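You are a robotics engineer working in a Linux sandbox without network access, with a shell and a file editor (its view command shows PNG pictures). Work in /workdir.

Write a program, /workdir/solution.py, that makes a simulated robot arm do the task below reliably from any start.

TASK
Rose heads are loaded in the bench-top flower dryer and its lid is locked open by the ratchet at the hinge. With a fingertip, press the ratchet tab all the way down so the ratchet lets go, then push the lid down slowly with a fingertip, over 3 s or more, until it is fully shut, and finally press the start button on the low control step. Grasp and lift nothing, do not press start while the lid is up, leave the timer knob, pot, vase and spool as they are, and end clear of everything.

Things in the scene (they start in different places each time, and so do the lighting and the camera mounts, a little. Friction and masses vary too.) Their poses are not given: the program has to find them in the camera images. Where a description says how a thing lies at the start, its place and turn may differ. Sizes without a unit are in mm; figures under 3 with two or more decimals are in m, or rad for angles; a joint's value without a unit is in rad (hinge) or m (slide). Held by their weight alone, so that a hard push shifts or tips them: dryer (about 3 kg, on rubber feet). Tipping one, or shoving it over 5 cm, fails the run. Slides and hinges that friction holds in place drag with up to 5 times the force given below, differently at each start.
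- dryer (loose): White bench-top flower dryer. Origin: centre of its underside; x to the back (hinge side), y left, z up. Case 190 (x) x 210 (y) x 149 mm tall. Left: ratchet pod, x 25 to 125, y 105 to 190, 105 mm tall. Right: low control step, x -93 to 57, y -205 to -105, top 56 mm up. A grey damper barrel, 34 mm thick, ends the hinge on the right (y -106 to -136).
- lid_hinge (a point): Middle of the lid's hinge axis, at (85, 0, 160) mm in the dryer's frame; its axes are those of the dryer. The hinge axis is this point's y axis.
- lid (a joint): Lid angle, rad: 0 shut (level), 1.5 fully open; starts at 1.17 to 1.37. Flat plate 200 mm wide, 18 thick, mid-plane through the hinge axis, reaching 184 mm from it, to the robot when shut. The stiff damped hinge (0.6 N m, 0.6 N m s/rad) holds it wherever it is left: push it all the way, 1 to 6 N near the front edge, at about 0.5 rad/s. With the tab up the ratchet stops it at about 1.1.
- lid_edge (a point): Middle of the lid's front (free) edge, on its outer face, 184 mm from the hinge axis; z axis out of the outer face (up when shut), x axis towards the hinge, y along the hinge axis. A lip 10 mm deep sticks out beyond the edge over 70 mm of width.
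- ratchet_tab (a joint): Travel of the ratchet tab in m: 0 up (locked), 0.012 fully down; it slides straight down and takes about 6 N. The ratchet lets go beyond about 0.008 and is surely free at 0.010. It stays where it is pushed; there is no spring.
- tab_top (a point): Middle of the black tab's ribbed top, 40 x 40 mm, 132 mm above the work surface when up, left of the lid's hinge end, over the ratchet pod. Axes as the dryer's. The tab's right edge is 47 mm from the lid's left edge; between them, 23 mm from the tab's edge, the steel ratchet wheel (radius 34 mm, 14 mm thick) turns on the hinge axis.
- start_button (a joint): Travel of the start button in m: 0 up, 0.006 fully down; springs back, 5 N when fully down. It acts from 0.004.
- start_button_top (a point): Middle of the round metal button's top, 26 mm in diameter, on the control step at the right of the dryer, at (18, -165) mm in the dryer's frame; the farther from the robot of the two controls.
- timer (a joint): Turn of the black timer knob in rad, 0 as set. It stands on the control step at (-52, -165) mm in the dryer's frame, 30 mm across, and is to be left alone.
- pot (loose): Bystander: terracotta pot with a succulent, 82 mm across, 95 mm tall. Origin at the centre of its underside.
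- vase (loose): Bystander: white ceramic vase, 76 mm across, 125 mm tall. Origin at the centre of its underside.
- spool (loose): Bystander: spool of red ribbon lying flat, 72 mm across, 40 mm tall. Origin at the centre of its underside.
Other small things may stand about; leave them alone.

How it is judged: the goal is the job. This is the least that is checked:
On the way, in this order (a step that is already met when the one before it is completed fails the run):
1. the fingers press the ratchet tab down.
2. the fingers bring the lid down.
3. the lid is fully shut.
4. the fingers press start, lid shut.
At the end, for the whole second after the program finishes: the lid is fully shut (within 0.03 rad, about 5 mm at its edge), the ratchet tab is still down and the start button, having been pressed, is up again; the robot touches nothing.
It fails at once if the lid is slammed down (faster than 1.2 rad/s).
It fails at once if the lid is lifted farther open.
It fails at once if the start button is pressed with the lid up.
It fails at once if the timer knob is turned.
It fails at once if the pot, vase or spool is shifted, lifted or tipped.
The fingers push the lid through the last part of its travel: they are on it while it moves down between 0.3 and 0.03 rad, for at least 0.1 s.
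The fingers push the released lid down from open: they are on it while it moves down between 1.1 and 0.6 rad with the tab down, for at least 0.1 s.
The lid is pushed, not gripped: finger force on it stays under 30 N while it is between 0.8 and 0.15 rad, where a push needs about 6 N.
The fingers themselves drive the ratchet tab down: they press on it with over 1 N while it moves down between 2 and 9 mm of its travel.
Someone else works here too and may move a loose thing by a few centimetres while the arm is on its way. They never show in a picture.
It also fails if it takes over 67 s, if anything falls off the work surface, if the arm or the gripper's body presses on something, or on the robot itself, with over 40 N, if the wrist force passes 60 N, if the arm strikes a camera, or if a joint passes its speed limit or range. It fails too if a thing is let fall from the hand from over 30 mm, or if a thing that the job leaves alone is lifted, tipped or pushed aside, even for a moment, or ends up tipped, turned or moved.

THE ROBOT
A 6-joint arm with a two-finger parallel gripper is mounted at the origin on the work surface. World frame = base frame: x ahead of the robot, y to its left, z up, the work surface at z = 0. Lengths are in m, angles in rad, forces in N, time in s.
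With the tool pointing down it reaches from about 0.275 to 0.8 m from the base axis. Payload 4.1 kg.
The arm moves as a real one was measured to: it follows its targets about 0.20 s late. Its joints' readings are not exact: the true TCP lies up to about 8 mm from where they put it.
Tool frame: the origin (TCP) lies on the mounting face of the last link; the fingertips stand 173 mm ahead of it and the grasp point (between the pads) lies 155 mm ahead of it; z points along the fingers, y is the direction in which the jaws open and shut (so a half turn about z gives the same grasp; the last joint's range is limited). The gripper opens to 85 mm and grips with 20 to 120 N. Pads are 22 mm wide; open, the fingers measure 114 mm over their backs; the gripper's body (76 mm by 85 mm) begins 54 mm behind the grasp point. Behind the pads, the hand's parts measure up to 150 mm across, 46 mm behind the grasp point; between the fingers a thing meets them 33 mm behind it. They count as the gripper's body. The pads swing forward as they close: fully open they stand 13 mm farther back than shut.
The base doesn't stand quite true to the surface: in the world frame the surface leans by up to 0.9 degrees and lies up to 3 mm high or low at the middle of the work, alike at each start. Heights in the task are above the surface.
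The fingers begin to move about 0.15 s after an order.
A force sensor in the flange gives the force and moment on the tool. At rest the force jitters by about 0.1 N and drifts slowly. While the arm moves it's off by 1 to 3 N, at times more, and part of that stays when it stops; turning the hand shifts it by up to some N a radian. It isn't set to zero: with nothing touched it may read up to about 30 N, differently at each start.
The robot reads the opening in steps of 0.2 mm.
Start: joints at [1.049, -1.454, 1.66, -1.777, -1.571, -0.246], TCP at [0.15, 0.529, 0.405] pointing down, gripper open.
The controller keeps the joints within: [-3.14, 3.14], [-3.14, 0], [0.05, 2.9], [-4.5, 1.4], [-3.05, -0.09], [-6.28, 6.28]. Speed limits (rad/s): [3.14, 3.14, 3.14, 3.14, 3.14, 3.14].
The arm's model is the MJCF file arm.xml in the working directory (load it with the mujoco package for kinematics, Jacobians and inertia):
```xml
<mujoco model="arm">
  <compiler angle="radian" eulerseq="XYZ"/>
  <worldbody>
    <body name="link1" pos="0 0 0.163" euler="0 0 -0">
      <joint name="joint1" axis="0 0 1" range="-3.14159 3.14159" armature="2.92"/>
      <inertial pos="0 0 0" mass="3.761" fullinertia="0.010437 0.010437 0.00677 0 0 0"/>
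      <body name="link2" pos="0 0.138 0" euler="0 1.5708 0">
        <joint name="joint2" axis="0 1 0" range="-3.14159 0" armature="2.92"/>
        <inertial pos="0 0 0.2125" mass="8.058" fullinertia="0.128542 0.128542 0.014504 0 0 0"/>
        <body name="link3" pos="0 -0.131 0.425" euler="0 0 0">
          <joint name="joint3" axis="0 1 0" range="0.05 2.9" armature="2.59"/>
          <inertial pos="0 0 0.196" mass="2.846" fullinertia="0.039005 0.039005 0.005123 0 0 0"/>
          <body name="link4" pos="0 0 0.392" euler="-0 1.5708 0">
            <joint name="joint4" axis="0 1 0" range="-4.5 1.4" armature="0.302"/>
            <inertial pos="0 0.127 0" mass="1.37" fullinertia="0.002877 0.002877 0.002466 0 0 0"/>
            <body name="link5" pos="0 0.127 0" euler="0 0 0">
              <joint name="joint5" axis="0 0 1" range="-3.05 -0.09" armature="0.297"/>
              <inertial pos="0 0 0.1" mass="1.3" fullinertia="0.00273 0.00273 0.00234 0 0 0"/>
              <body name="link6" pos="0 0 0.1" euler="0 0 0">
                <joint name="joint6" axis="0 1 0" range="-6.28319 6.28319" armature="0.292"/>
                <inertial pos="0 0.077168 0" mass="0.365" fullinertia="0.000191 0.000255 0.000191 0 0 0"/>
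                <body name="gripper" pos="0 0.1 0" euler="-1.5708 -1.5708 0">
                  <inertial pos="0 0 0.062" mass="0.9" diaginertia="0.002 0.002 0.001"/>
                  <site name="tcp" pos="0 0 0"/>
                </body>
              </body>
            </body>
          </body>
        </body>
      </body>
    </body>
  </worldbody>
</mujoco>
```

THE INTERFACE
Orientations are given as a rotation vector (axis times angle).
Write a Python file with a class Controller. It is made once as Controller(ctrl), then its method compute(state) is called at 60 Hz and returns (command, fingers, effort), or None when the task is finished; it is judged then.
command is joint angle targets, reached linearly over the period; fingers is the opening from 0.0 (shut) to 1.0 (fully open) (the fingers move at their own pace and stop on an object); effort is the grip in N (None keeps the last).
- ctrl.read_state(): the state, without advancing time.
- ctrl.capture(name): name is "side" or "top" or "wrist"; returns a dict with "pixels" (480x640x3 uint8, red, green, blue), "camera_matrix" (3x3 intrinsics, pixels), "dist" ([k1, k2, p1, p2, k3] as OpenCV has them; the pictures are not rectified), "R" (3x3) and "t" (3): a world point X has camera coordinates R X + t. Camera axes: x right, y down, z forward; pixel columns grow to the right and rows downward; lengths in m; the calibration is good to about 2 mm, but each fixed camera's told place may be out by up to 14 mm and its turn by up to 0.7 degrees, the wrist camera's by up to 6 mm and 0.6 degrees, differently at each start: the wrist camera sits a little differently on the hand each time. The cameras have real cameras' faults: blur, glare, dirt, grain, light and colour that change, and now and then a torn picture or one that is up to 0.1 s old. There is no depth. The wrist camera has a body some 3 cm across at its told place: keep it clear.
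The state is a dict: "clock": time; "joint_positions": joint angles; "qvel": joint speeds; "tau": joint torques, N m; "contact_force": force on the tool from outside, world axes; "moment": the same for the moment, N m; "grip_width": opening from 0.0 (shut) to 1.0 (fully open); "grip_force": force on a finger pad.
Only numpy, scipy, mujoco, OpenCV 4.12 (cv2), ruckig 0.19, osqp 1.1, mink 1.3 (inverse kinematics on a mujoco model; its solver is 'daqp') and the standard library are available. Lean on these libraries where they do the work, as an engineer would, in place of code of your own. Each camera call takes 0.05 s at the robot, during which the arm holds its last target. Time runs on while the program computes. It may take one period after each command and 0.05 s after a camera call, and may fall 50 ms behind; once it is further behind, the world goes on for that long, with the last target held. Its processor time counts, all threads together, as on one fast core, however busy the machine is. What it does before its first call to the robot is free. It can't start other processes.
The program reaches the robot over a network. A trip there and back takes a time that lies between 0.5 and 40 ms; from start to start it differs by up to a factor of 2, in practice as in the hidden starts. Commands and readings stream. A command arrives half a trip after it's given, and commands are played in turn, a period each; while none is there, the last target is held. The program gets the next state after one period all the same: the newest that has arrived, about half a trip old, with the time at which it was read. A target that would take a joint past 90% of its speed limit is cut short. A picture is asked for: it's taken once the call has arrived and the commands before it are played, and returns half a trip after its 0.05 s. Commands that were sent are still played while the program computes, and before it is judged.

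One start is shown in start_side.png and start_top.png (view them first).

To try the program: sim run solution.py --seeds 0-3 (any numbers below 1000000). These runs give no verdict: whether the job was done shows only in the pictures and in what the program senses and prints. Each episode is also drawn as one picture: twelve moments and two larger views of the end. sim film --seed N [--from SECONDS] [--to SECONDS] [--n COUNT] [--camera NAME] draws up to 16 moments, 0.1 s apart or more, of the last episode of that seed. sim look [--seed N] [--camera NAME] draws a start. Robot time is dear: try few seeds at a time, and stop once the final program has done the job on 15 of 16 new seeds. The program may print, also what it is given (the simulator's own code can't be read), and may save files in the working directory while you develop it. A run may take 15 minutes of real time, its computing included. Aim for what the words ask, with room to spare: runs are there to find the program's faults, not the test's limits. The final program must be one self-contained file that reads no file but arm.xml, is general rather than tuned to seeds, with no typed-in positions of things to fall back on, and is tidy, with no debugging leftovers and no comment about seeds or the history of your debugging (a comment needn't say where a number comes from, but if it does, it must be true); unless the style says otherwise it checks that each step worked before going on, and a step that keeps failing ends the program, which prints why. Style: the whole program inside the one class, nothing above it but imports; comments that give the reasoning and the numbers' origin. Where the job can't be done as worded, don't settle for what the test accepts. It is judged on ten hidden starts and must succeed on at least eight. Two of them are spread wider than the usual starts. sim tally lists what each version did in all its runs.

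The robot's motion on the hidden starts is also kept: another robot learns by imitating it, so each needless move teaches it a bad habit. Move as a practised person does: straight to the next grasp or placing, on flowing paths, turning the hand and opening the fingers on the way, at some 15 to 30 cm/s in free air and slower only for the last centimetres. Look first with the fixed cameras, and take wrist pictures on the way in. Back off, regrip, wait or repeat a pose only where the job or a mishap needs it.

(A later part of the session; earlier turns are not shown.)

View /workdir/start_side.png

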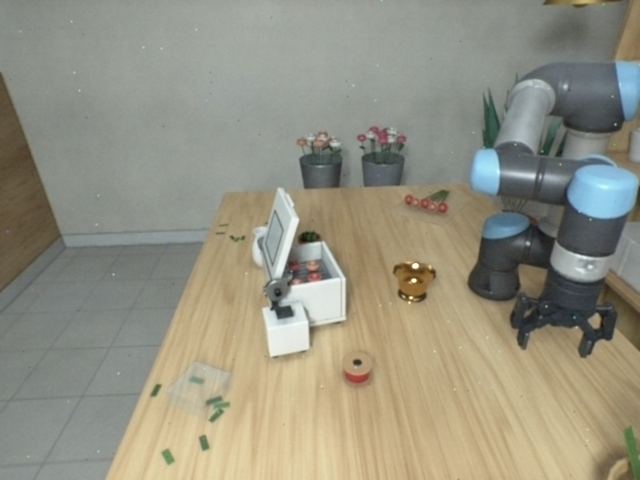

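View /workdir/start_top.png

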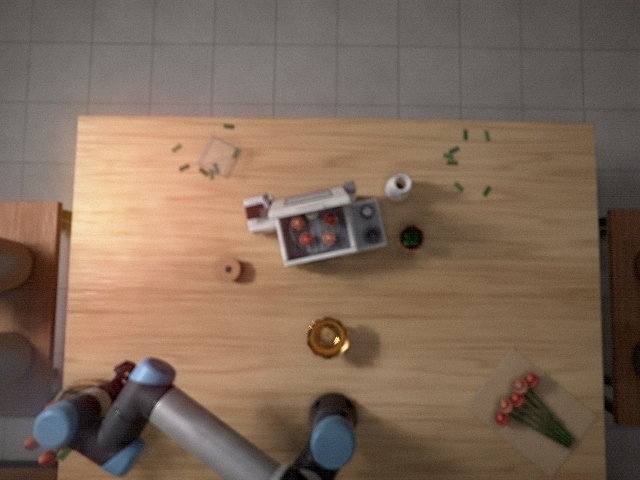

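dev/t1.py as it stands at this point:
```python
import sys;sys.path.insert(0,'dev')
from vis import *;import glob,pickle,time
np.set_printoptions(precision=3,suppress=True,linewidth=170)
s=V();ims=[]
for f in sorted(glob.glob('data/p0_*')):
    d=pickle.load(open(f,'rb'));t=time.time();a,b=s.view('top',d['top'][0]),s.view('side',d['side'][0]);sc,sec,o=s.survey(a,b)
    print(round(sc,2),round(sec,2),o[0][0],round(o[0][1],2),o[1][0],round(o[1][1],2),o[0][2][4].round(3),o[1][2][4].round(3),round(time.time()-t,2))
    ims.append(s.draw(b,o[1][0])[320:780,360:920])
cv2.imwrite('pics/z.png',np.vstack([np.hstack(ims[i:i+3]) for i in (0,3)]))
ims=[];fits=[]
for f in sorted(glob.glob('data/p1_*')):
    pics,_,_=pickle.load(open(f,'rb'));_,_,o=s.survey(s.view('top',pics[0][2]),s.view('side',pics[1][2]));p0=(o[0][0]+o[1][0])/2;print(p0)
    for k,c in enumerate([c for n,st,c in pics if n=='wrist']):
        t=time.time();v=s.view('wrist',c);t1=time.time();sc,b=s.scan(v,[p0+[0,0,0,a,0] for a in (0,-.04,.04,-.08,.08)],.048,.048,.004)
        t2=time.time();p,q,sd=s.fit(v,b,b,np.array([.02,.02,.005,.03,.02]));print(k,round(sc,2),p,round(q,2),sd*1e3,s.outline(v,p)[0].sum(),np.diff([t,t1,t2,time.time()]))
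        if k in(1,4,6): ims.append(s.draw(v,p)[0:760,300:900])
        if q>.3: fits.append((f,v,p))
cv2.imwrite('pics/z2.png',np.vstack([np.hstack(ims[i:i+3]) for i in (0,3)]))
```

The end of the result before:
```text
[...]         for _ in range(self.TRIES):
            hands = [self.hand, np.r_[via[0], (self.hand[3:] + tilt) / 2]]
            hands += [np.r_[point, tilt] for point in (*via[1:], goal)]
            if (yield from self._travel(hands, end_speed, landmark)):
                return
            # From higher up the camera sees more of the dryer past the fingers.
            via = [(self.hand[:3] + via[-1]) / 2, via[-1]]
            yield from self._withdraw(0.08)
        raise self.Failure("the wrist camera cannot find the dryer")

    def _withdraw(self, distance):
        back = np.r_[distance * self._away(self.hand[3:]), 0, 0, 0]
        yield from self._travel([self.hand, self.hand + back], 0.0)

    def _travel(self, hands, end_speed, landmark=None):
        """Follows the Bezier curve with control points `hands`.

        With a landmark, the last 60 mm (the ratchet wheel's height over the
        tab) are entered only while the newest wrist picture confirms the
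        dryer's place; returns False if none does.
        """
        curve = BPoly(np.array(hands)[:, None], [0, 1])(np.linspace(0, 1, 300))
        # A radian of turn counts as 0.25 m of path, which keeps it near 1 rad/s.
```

```bash
cd /workdir; sim run solution.py --seeds 100-107
```

```text
seed 100: ran (16.39 s, 0.09 s of it while the program computed)
  peaks (forces smoothed over 0.04 s; joint_speed as a share of its limit): {'wrist_N': 18.88, 'joint_speed': 0.45}
  printed:
    Done: tab down, lid shut, start pressed.
seed 101: ran (16.93 s, 0.12 s of it while the program computed)
  peaks (forces smoothed over 0.04 s; joint_speed as a share of its limit): {'wrist_N': 17.58, 'joint_speed': 0.3}
  printed:
    Done: tab down, lid shut, start pressed.
seed 102: ran (17.0 s, 0.07 s of it while the program computed)
  peaks (forces smoothed over 0.04 s; joint_speed as a share of its limit): {'wrist_N': 19.79, 'joint_speed': 0.32}
  printed:
    Done: tab down, lid shut, start pressed.
seed 103: ran (16.92 s, 0.13 s of it while the program computed)
  peaks (forces smoothed over 0.04 s; joint_speed as a share of its limit): {'wrist_N': 22.08, 'joint_speed': 0.41}
  printed:
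    Done: tab down, lid shut, start pressed.
seed 104: ran (16.57 s, 0.09 s of it while the program computed)
  peaks (forces smoothed over 0.04 s; joint_speed as a share of its limit): {'wrist_N': 20.34, 'joint_speed': 0.27}
  printed:
    Done: tab down, lid shut, start pressed.
seed 105: ran (16.54 s, 0.12 s of it while the program computed)
  peaks (forces smoothed over 0.04 s; joint_speed as a share of its limit): {'wrist_N': 20.03, 'joint_speed': 0.33}
  printed:
    Done: tab down, lid shut, start pressed.
seed 106: ran (16.98 s, 0.11 s of it while the program computed)
  peaks (forces smoothed over 0.04 s; joint_speed as a share of its limit): {'wrist_N': 22.09, 'joint_speed': 0.41}
  printed:
    Done: tab down, lid shut, start pressed.
seed 107: ran (16.06 s, 0.15 s of it while the program computed)
  peaks (forces smoothed over 0.04 s; joint_speed as a share of its limit): {'wrist_N': 22.4, 'joint_speed': 0.38}
  printed:
    Done: tab down, lid shut, start pressed.
seed 100 drawn, picture: /workdir/pics/film_30_100.png
seed 101 drawn, picture: /workdir/pics/film_30_101.png
seed 102 drawn, picture: /workdir/pics/film_30_102.png
seed 103 drawn, picture: /workdir/pics/film_30_103.png
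seed 104 drawn, picture: /workdir/pics/film_30_104.png
seed 105 drawn, picture: /workdir/pics/film_30_105.png
seed 106 drawn, picture: /workdir/pics/film_30_106.png
seed 107 drawn, picture: /workdir/pics/film_30_107.png
8 run
```

```bash
cd /workdir; cat > dev/ends.py <<'E'
import cv2,numpy as np,sys,glob
ims=[]
for s in sys.argv[1:]:
    im=cv2.imread(sorted(glob.glob(f'pics/film_*_{s}.png'))[-1]);z=lambda a:cv2.resize(a,(300,300),interpolation=cv2.INTER_CUBIC)
    r=np.hstack([z(im[70:205,75:210]),z(im[520:655,975:1110]),z(im[700:1000,130:430])]);cv2.putText(r,s,(5,20),0,.7,(0,0,255),2);ims.append(r)
cv2.imwrite('pics/z.png',np.vstack([np.hstack(ims[i:i+2]) for i in range(0,len(ims),2)]))
E
python dev/ends.py 100 101 102 103 104 105 106 107; sim film --seed 101 --from 3.5 --to 15 --n 16 --camera wrist;  sim film --seed 101 --from 3.5 --to 8 --n 12 --camera side
```

View /workdir/pics/z.png

```text
picture: /workdir/pics/part_0_101.png
picture: /workdir/pics/part_1_101.png
```

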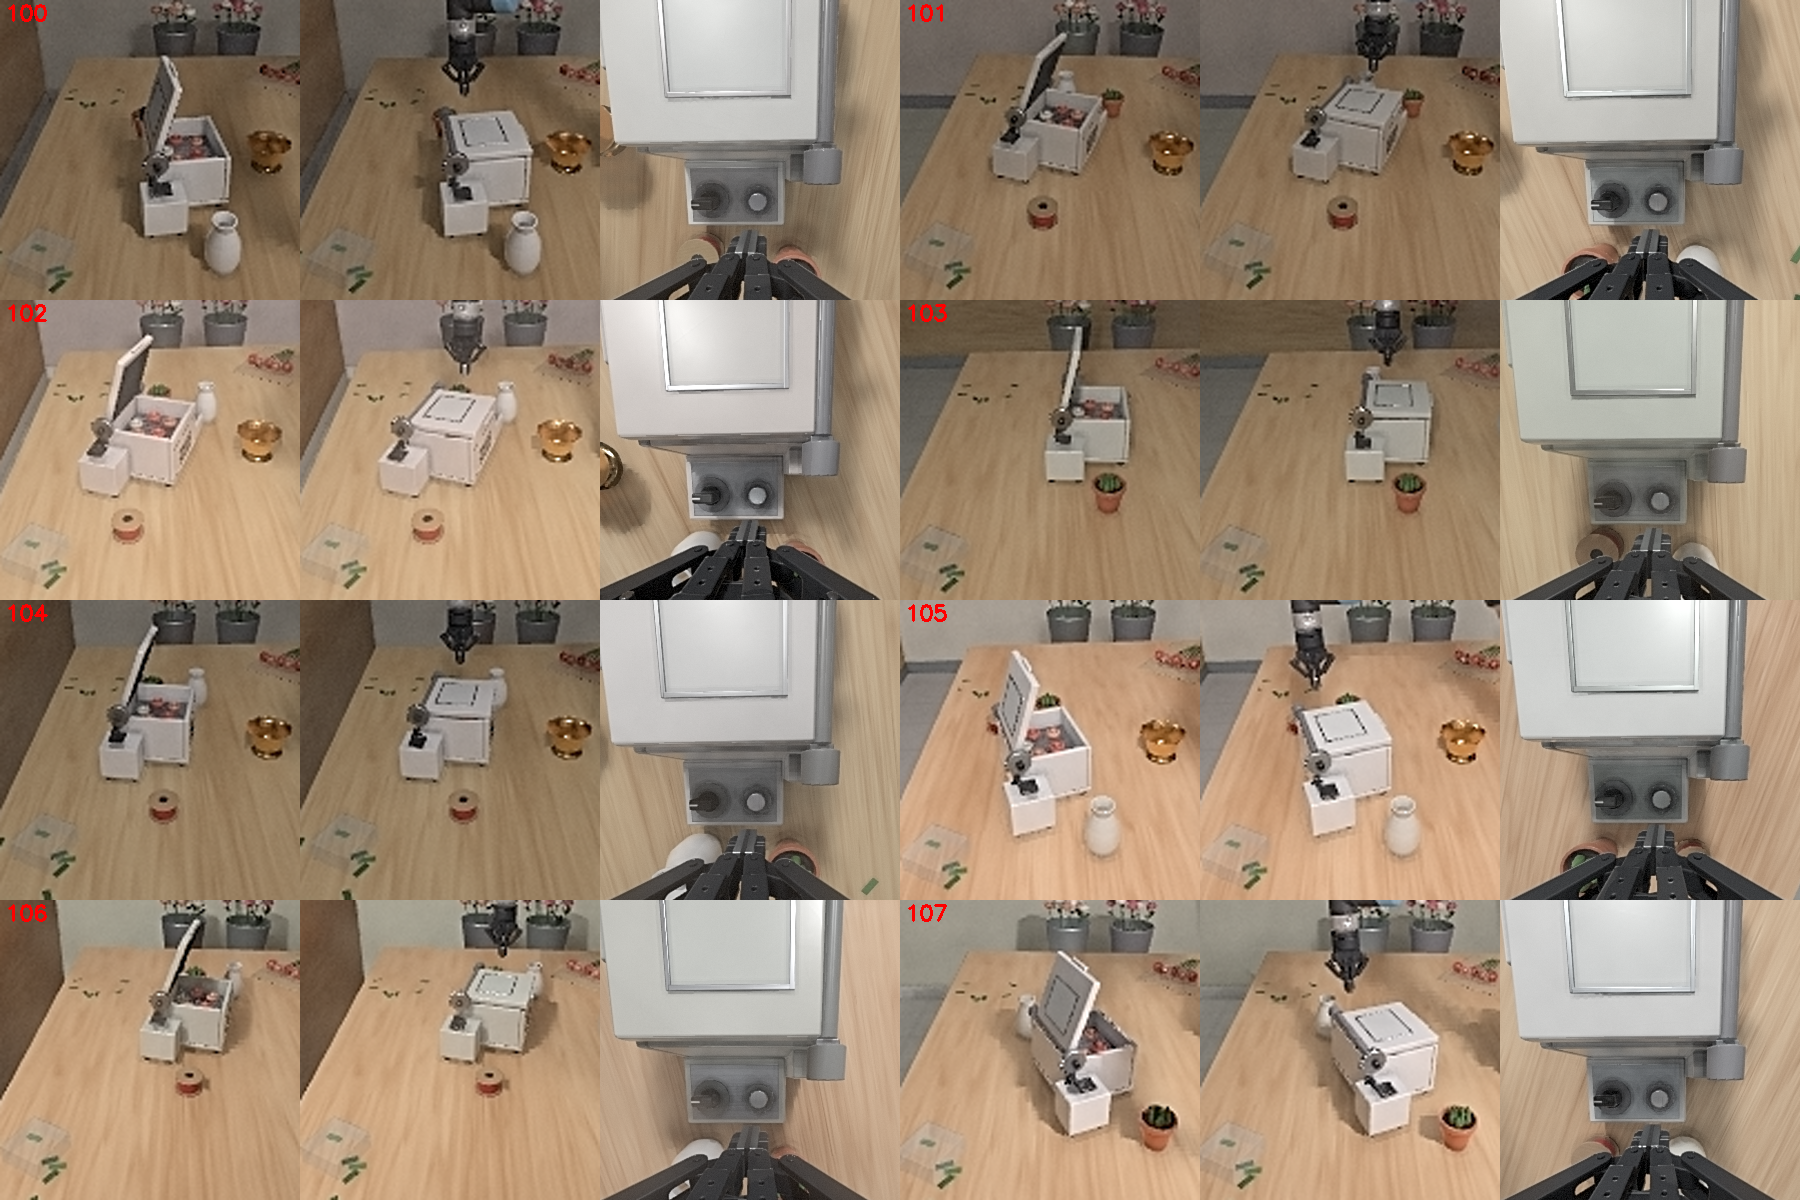

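View /workdir/pics/part_0_101.png

View /workdir/pics/part_1_101.png

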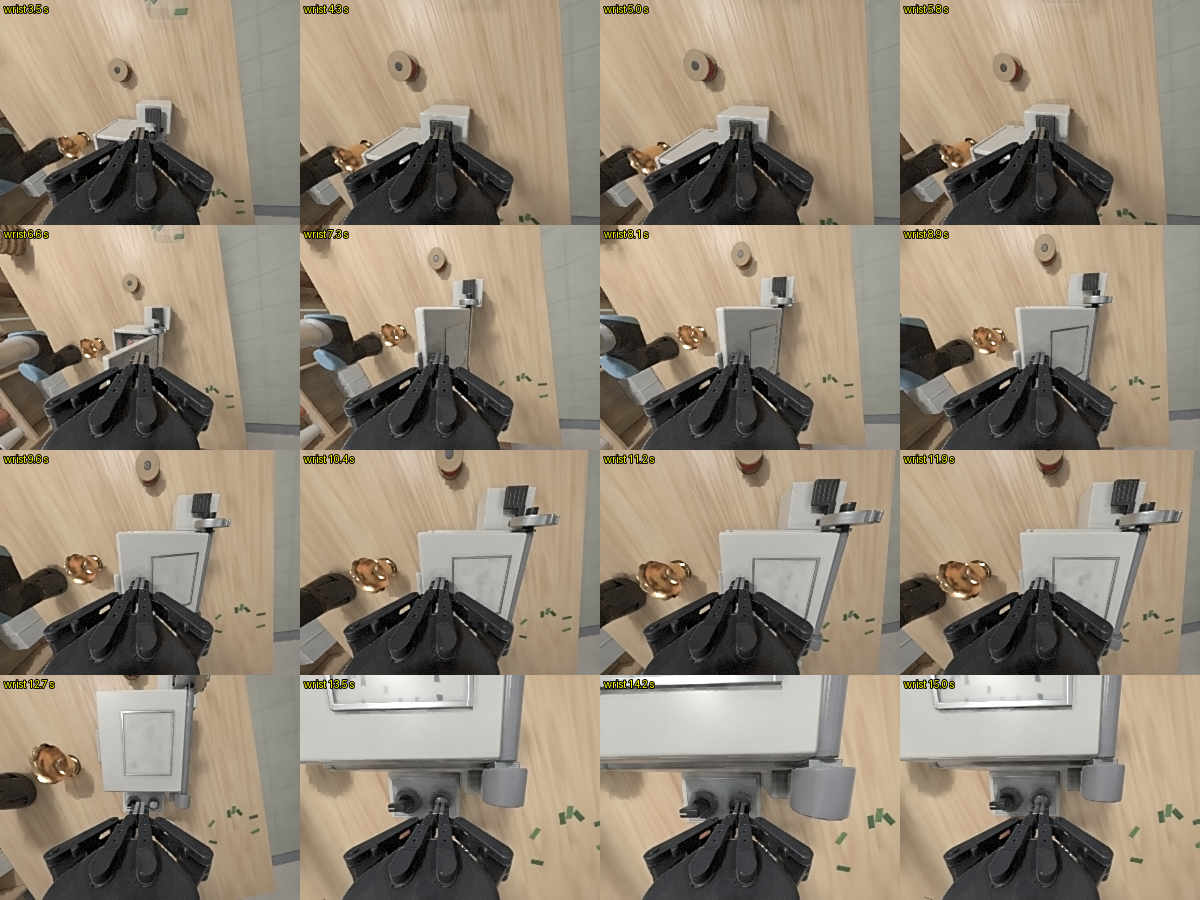

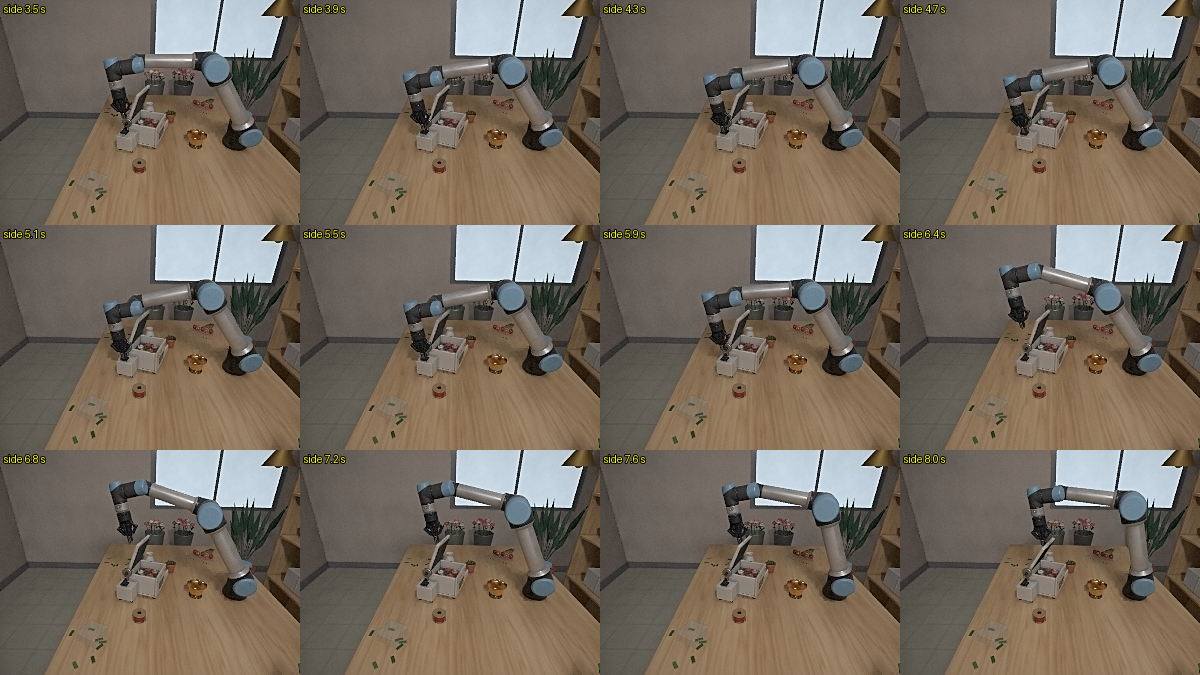

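```bash
cd /workdir; sim run solution.py --seeds 108-115 | grep -v drawn; python dev/ends.py 108 109 110 111 112 113 114 115; sim tally; sed -n 260,470p solution.py; awk 'length>120' solution.py
```

View /workdir/pics/z.png

```text
seed 108: ran (17.21 s, 0.15 s of it while the program computed)
  peaks (forces smoothed over 0.04 s; joint_speed as a share of its limit): {'wrist_N': 21.26, 'joint_speed': 0.33}
  printed:
    Done: tab down, lid shut, start pressed.
seed 109: ran (16.6 s, 0.07 s of it while the program computed)
  peaks (forces smoothed over 0.04 s; joint_speed as a share of its limit): {'wrist_N': 19.62, 'joint_speed': 0.31}
  printed:
    Done: tab down, lid shut, start pressed.
seed 110: ran (17.59 s, 0.17 s of it while the program computed)
  peaks (forces smoothed over 0.04 s; joint_speed as a share of its limit): {'wrist_N': 20.94, 'joint_speed': 0.29}
  printed:
    Done: tab down, lid shut, start pressed.
seed 111: ran (17.11 s, 0.23 s of it while the program computed)
  peaks (forces smoothed over 0.04 s; joint_speed as a share of its limit): {'wrist_N': 21.71, 'joint_speed': 0.42}
  printed:
    Done: tab down, lid shut, start pressed.
seed 112: ran (16.78 s, 0.22 s of it while the program computed)
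  peaks (forces smoothed over 0.04 s; joint_speed as a share of its limit): {'wrist_N': 20.07, 'joint_speed': 0.29}
  printed:
    Done: tab down, lid shut, start pressed.
seed 113: ran (17.44 s, 0.11 s of it while the program computed)
  peaks (forces smoothed over 0.04 s; joint_speed as a share of its limit): {'wrist_N': 21.94, 'joint_speed': 0.41}
  printed:
    Done: tab down, lid shut, start pressed.
seed 114: ran (17.25 s, 0.07 s of it while the program computed)
  peaks (forces smoothed over 0.04 s; joint_speed as a share of its limit): {'wrist_N': 21.49, 'joint_speed': 0.39}
  printed:
    Done: tab down, lid shut, start pressed.
seed 115: ran (16.61 s, 0.17 s of it while the program computed)
  peaks (forces smoothed over 0.04 s; joint_speed as a share of its limit): {'wrist_N': 23.94, 'joint_speed': 0.37}
  printed:
    Done: tab down, lid shut, start pressed.
8 run
version 1, dev/probe0.py: 8 runs, on seeds 0-7; peak wrist force 0 N, highest fall 0 mm, largest shift of a thing to be left alone 0 mm
version 2, dev/probe1.py: 2 runs, on seeds 0-1; peak wrist force 1 N, highest fall 0 mm, largest shift of a thing to be left alone 0 mm
version 3, dev/logged.py: 2 runs, on seeds 0-1; peak wrist force 29 N, highest fall 0 mm, largest shift of a thing to be left alone 0 mm
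version 4, dev/logged.py: 6 runs, on seeds 2-7; peak wrist force 23 N, highest fall 0 mm, largest shift of a thing to be left alone 0 mm
version 5, dev/injected.py: 4 runs, on seeds 8-11; peak wrist force 22 N, highest fall 0 mm, largest shift of a thing to be left alone 0 mm
version 6, solution.py as it stands: 16 runs, on seeds 100-115; peak wrist force 24 N, highest fall 0 mm, largest shift of a thing to be left alone 0 mm
        # A radian of turn counts as 0.25 m of path, which keeps it near 1 rad/s.
        steps = np.linalg.norm(np.diff(curve, axis=0) * [1, 1, 1, 0.25, 0.25, 0.25], axis=1)
        arc = np.r_[0, np.cumsum(steps)]
        done, speed, sure = 0.0, 0.0, landmark is None
        since_look, idle_looks = np.inf, 0

        def advance(periods):
            nonlocal done, speed
            for _ in range(periods):
                left = arc[-1] - done
                if sure and self._frame_lag() < 0.006 + 0.15 * left:
                    allowed = np.sqrt(end_speed**2 + 2 * self.ACCELERATION * left)
                else:
                    allowed = np.sqrt(2 * self.ACCELERATION * max(left - 0.06, 0))
                change = self.ACCELERATION * self.DT
                speed = np.clip(min(allowed, self.FREE_SPEED), speed - 3 * change, speed + change)
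                done = min(done + speed * self.DT, arc[-1])
            return np.array([np.interp(done, arc, column) for column in curve.T])

        while (left := arc[-1] - done) > 1e-4:
            waiting = not sure and speed == 0 and left < 0.07
            due = landmark is not None and left < 0.28 and since_look >= (10 if sure else 4)
            if due and (waiting or self._in_sight(landmark)):
                # A picture holds the target for about four periods. Running two
                # ahead before it and two after lets the arm's lag smooth it over.
                yield from self._step(advance(3))
                sure = self._look(landmark, wide=waiting)
                since_look, idle_looks = 0, idle_looks + waiting
                if idle_looks > 4 and not sure:
                    return False
                yield from self._step(advance(3))
            else:
                since_look += 1
                yield from self._step(advance(1))
        return True

    def _step(self, hand):
        """Sends one command, easing the working frame towards the newest pose."""
        self.easing_in.target_position = self.pose[[0, 1, 3]].tolist()
        self.easing.update(self.easing_in, self.easing_out)
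        self.easing_out.pass_to_input(self.easing_in)
        self.frame[[0, 1, 3]] = self.easing_out.new_position
        self.hand = hand
        q, miss = self._inverse(hand, self.q)
        if miss > 0.008:
            raise self.Failure("the dryer is out of reach")
        self.q = q
        yield

    def _frame_lag(self):
        """How far the working frame is from the pose, 0.2 m out from the centre."""
        return np.linalg.norm((self.frame - self.pose[:4]) * [1, 1, 0, 0.2])

    # ------------------------------------------------------------- geometry

    @staticmethod
    def _turn(yaw):
        c, s = np.cos(yaw), np.sin(yaw)
        return np.array([[c, -s, 0.0], [s, c, 0.0], [0.0, 0.0, 1.0]])

    @staticmethod
    def _swing(lid):
        c, s = np.cos(lid), np.sin(lid)
        return np.array([[c, 0.0, s], [0.0, 1.0, 0.0], [-s, 0.0, c]])

    def _hand_axes(self, tilt):
        return Rotation.from_rotvec(tilt).as_matrix() @ self.UPRIGHT

    def _away(self, tilt):
        """The way in and out: upwards, leaning sideways as much as the hand does."""
        return -self._hand_axes(tilt)[:, 2] * [0, 1, 1]

    def _tip_reach(self, tilt, normal=(0, 0, 1)):
        """How far a tilted fingertip's corner leads its middle towards a face."""
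        return np.abs(normal @ self._hand_axes(tilt)[:, :2]) @ self.TIP_HALF

    def _standoff(self, point, tilt, gap):
        return point + [0.0, 0.0, gap + self._tip_reach(tilt)]

    def _lowest_point(self):
        hand = self._measured_hand()
        return hand[2] - self._tip_reach(hand[3:])

    def _lid_hand(self, angle, lean):
        """The hand that touches the lid's outer face with the lid at `angle`."""
        swing = self._swing(angle)
        tilt = np.array([0.0, lean * max(angle, 0.0), 0.0])
        # Near the 184 mm edge for leverage. Sliding some 10 mm towards the hinge
        # while the lid is steep makes the pad's friction hold the dryer down
        # against a push that would otherwise tend to tip it.
        radius = 0.157 + 0.005 * angle**3
        offset = self.LID_HALF_THICKNESS + self._tip_reach(tilt, swing[:, 2])
        return np.r_[self.HINGE + swing @ [-radius, 0.02, offset], tilt]

    def _lid_lean(self):
        """Hand tilt per radian of lid, so that the fingers' tips meet it first."""
        for lean in (0.25, 0.18, 0.10):
            farthest = self._lid_hand(self.pose[4] + 0.25, lean) + [0, 0.05, 0.01, 0, 0, 0]
            if self._comfortable(self._inverse(farthest, self.q)[0]):
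                return lean
        return 0.0

    def _tab_tilt(self):
        """The least tilt at the tab that keeps the arm 22 mm off the open lid.

        Upright, the wrist joints hang level with the lid's edge, and at some
        yaws of the dryer right over it.
        """
        tilts = itertools.product(np.arange(0, -0.35, -0.1), np.arange(-0.2, 0.45, 0.1), [0.0])
        best, most, q = np.zeros(3), -np.inf, self.q
        for tilt in sorted(tilts, key=np.linalg.norm):
            back = self._away(tilt)
            room = np.inf
            for height in (-self.TAB_TRAVEL, 0.02, 0.05):
                q = self._inverse(np.r_[self.TAB + height * back, tilt], q)[0]
                room = min(room, self._lid_clearance(q) if self._comfortable(q) else -np.inf)
                if room <= most:
                    break
            if room > most:
                best, most = np.array(tilt), room
            if most > 0.022:
                break
        return best

    @staticmethod
    def _comfortable(q):
        """An elbow bent by 0.45 rad leaves a little reach in hand for corrections."""
        return q[2] > 0.45

    def _lid_clearance(self, q):
        """Distance from the lid to the forearm and wrist, taken as rods of 45 mm radius."""
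        self._forward(q)
        rods = (("link3", (0, 0, 0.1), (0, 0, 0.392)), ("link4", (0, -0.02, 0), (0, 0.12, 0)),
                ("link5", (0, 0, -0.02), (0, 0, 0.11)), ("gripper", (0, 0, -0.12), (0, 0, 0.06)))
        points = np.vstack([np.linspace(a, b, 20) @ self.kin.data.body(name).xmat.reshape(3, 3).T
                            + self.kin.data.body(name).xpos for name, a, b in rods])
        points = self._to_lid((points - self.frame[:3]) @ self._turn(self.frame[3]), self.pose[4])
        return min(np.linalg.norm(points - np.clip(points, low, high), axis=1).min()
                   for low, high in zip(self.box_low[self.box_on_lid], self.box_high[self.box_on_lid])) - 0.045

    def _to_lid(self, points, lid):
        """Turns points of the dryer's frame as the lid would turn in shutting."""
        return (points - self.HINGE) @ self._swing(lid) + self.HINGE

    def _forward(self, q):
        """The fingertip's place and the tool's axes in the world."""
        self.kin.update(np.asarray(q))
        tip = self.kin.data.site("tip")
        return tip.xpos.copy(), tip.xmat.reshape(3, 3).copy()

    def _inverse(self, hand, q):
        """Joint angles for `hand`, found from `q`, and by how much they miss its place."""
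        turn = self._turn(self.frame[3])
        goal = self.frame[:3] + turn @ hand[:3]
        axes = mink.SO3.from_matrix(turn @ self._hand_axes(hand[3:]))
        self.tip_task.set_target(mink.SE3.from_rotation_and_translation(axes, goal))
        self.kin.update(q)
        for _ in range(15):
            step = mink.solve_ik(self.kin, [self.tip_task], 1.0, "daqp", damping=1e-7, limits=self.limits)
            size = np.abs(step).max()
            self.kin.integrate_inplace(step, 0.4 / max(size, 0.4))
            if size < 1e-3:
                break
        return self.kin.q, np.linalg.norm(self.kin.data.site("tip").xpos - goal)

    def _measured_hand(self):
        tip, axes = self._forward(self.state["joint_positions"])
        turn = self._turn(self.frame[3])
        return np.r_[(tip - self.frame[:3]) @ turn, Rotation.from_matrix(turn.T @ axes @ self.UPRIGHT.T).as_rotvec()]

    # ------------------------------------------------------------- locating

    def _survey(self):
        """Finds the dryer with the fixed cameras and sets up the working frame."""
        for _ in range(self.TRIES):
            top = self._view("top")
            # The whole of the bench within reach, the dryer facing the robot to 70 degrees.
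            bases = [np.array([0.52, 0, 0, yaw, 1.27]) for yaw in np.arange(-1.2, 1.21, 0.06)]
            rough = self._scan(top, bases, (0.24, 0.34), 0.009, 90)
            fits = []
            # The side camera's error in height would show as a wrong size, so
            # there the dryer's height may give.
            for view, give in ((top, 1e-4), (self._view("side"), 0.008)):
                # The two cameras' told mounts can disagree by some 40 mm.
                bases = [np.r_[rough[:4], lid] for lid in np.arange(1.12, 1.43, 0.025)]
                guess = self._scan(view, bases, (0.044, 0.044), 0.004)
                pose, matched = self._fit(view, guess, (0.02, 0.02, give, 0.05, 0.1))
                if self._share(matched) > self.GOOD_MATCH:
                    fits.append(pose)
            if len(fits) == 2:
                break
            yield
        if not fits:
            raise self.Failure("the fixed cameras cannot find the dryer")
        x, y, _, yaw, _ = np.mean(fits, axis=0)
        # Taking the lid to be more open than it is only starts the push early.
        self.pose = np.array([x, y, 0.0, yaw, min(max(fit[4] for fit in fits), 1.37)])
        self.last_fix = self.pose
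        self.frame = self.pose[:4].copy()
        self.hand = self._measured_hand()
        self.easing, self.easing_in, self.easing_out = Ruckig(3, self.DT), InputParameter(3), OutputParameter(3)
        self.easing_in.current_position = self.pose[[0, 1, 3]].tolist()
        self.easing_in.max_velocity = [0.12, 0.12, 0.4]
        self.easing_in.max_acceleration = [0.5, 0.5, 1.5]
        self.easing_in.max_jerk = [5.0, 5.0, 15.0]
        # With the arm at rest, one wrist picture tells the camera's mount.
        shot = self.ctrl.capture("wrist")
        tip, axes = self._forward(self.state["joint_positions"])
        self.tool_to_camera = shot["R"] @ axes
        self.tip_in_camera = shot["R"] @ tip + shot["t"]
        self.wrist_intrinsics = shot["camera_matrix"]
```

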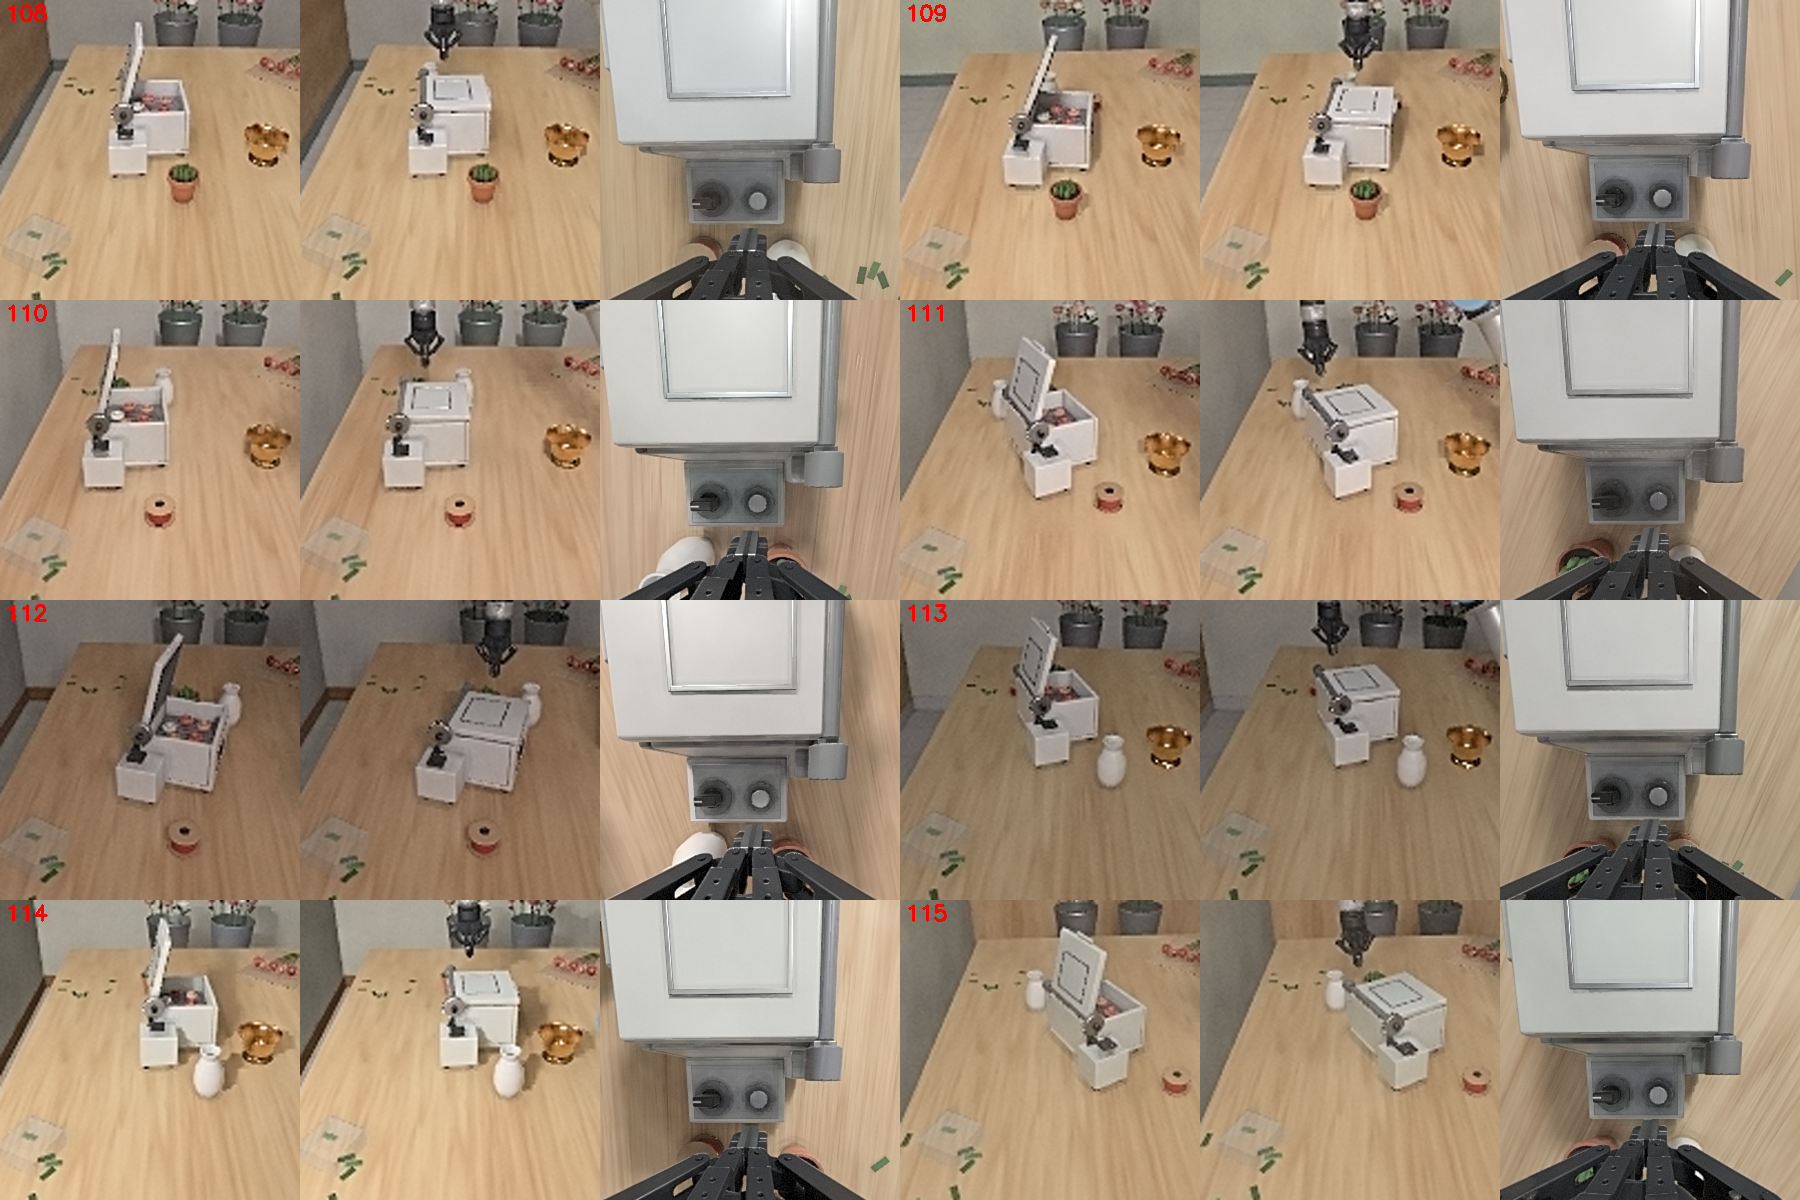

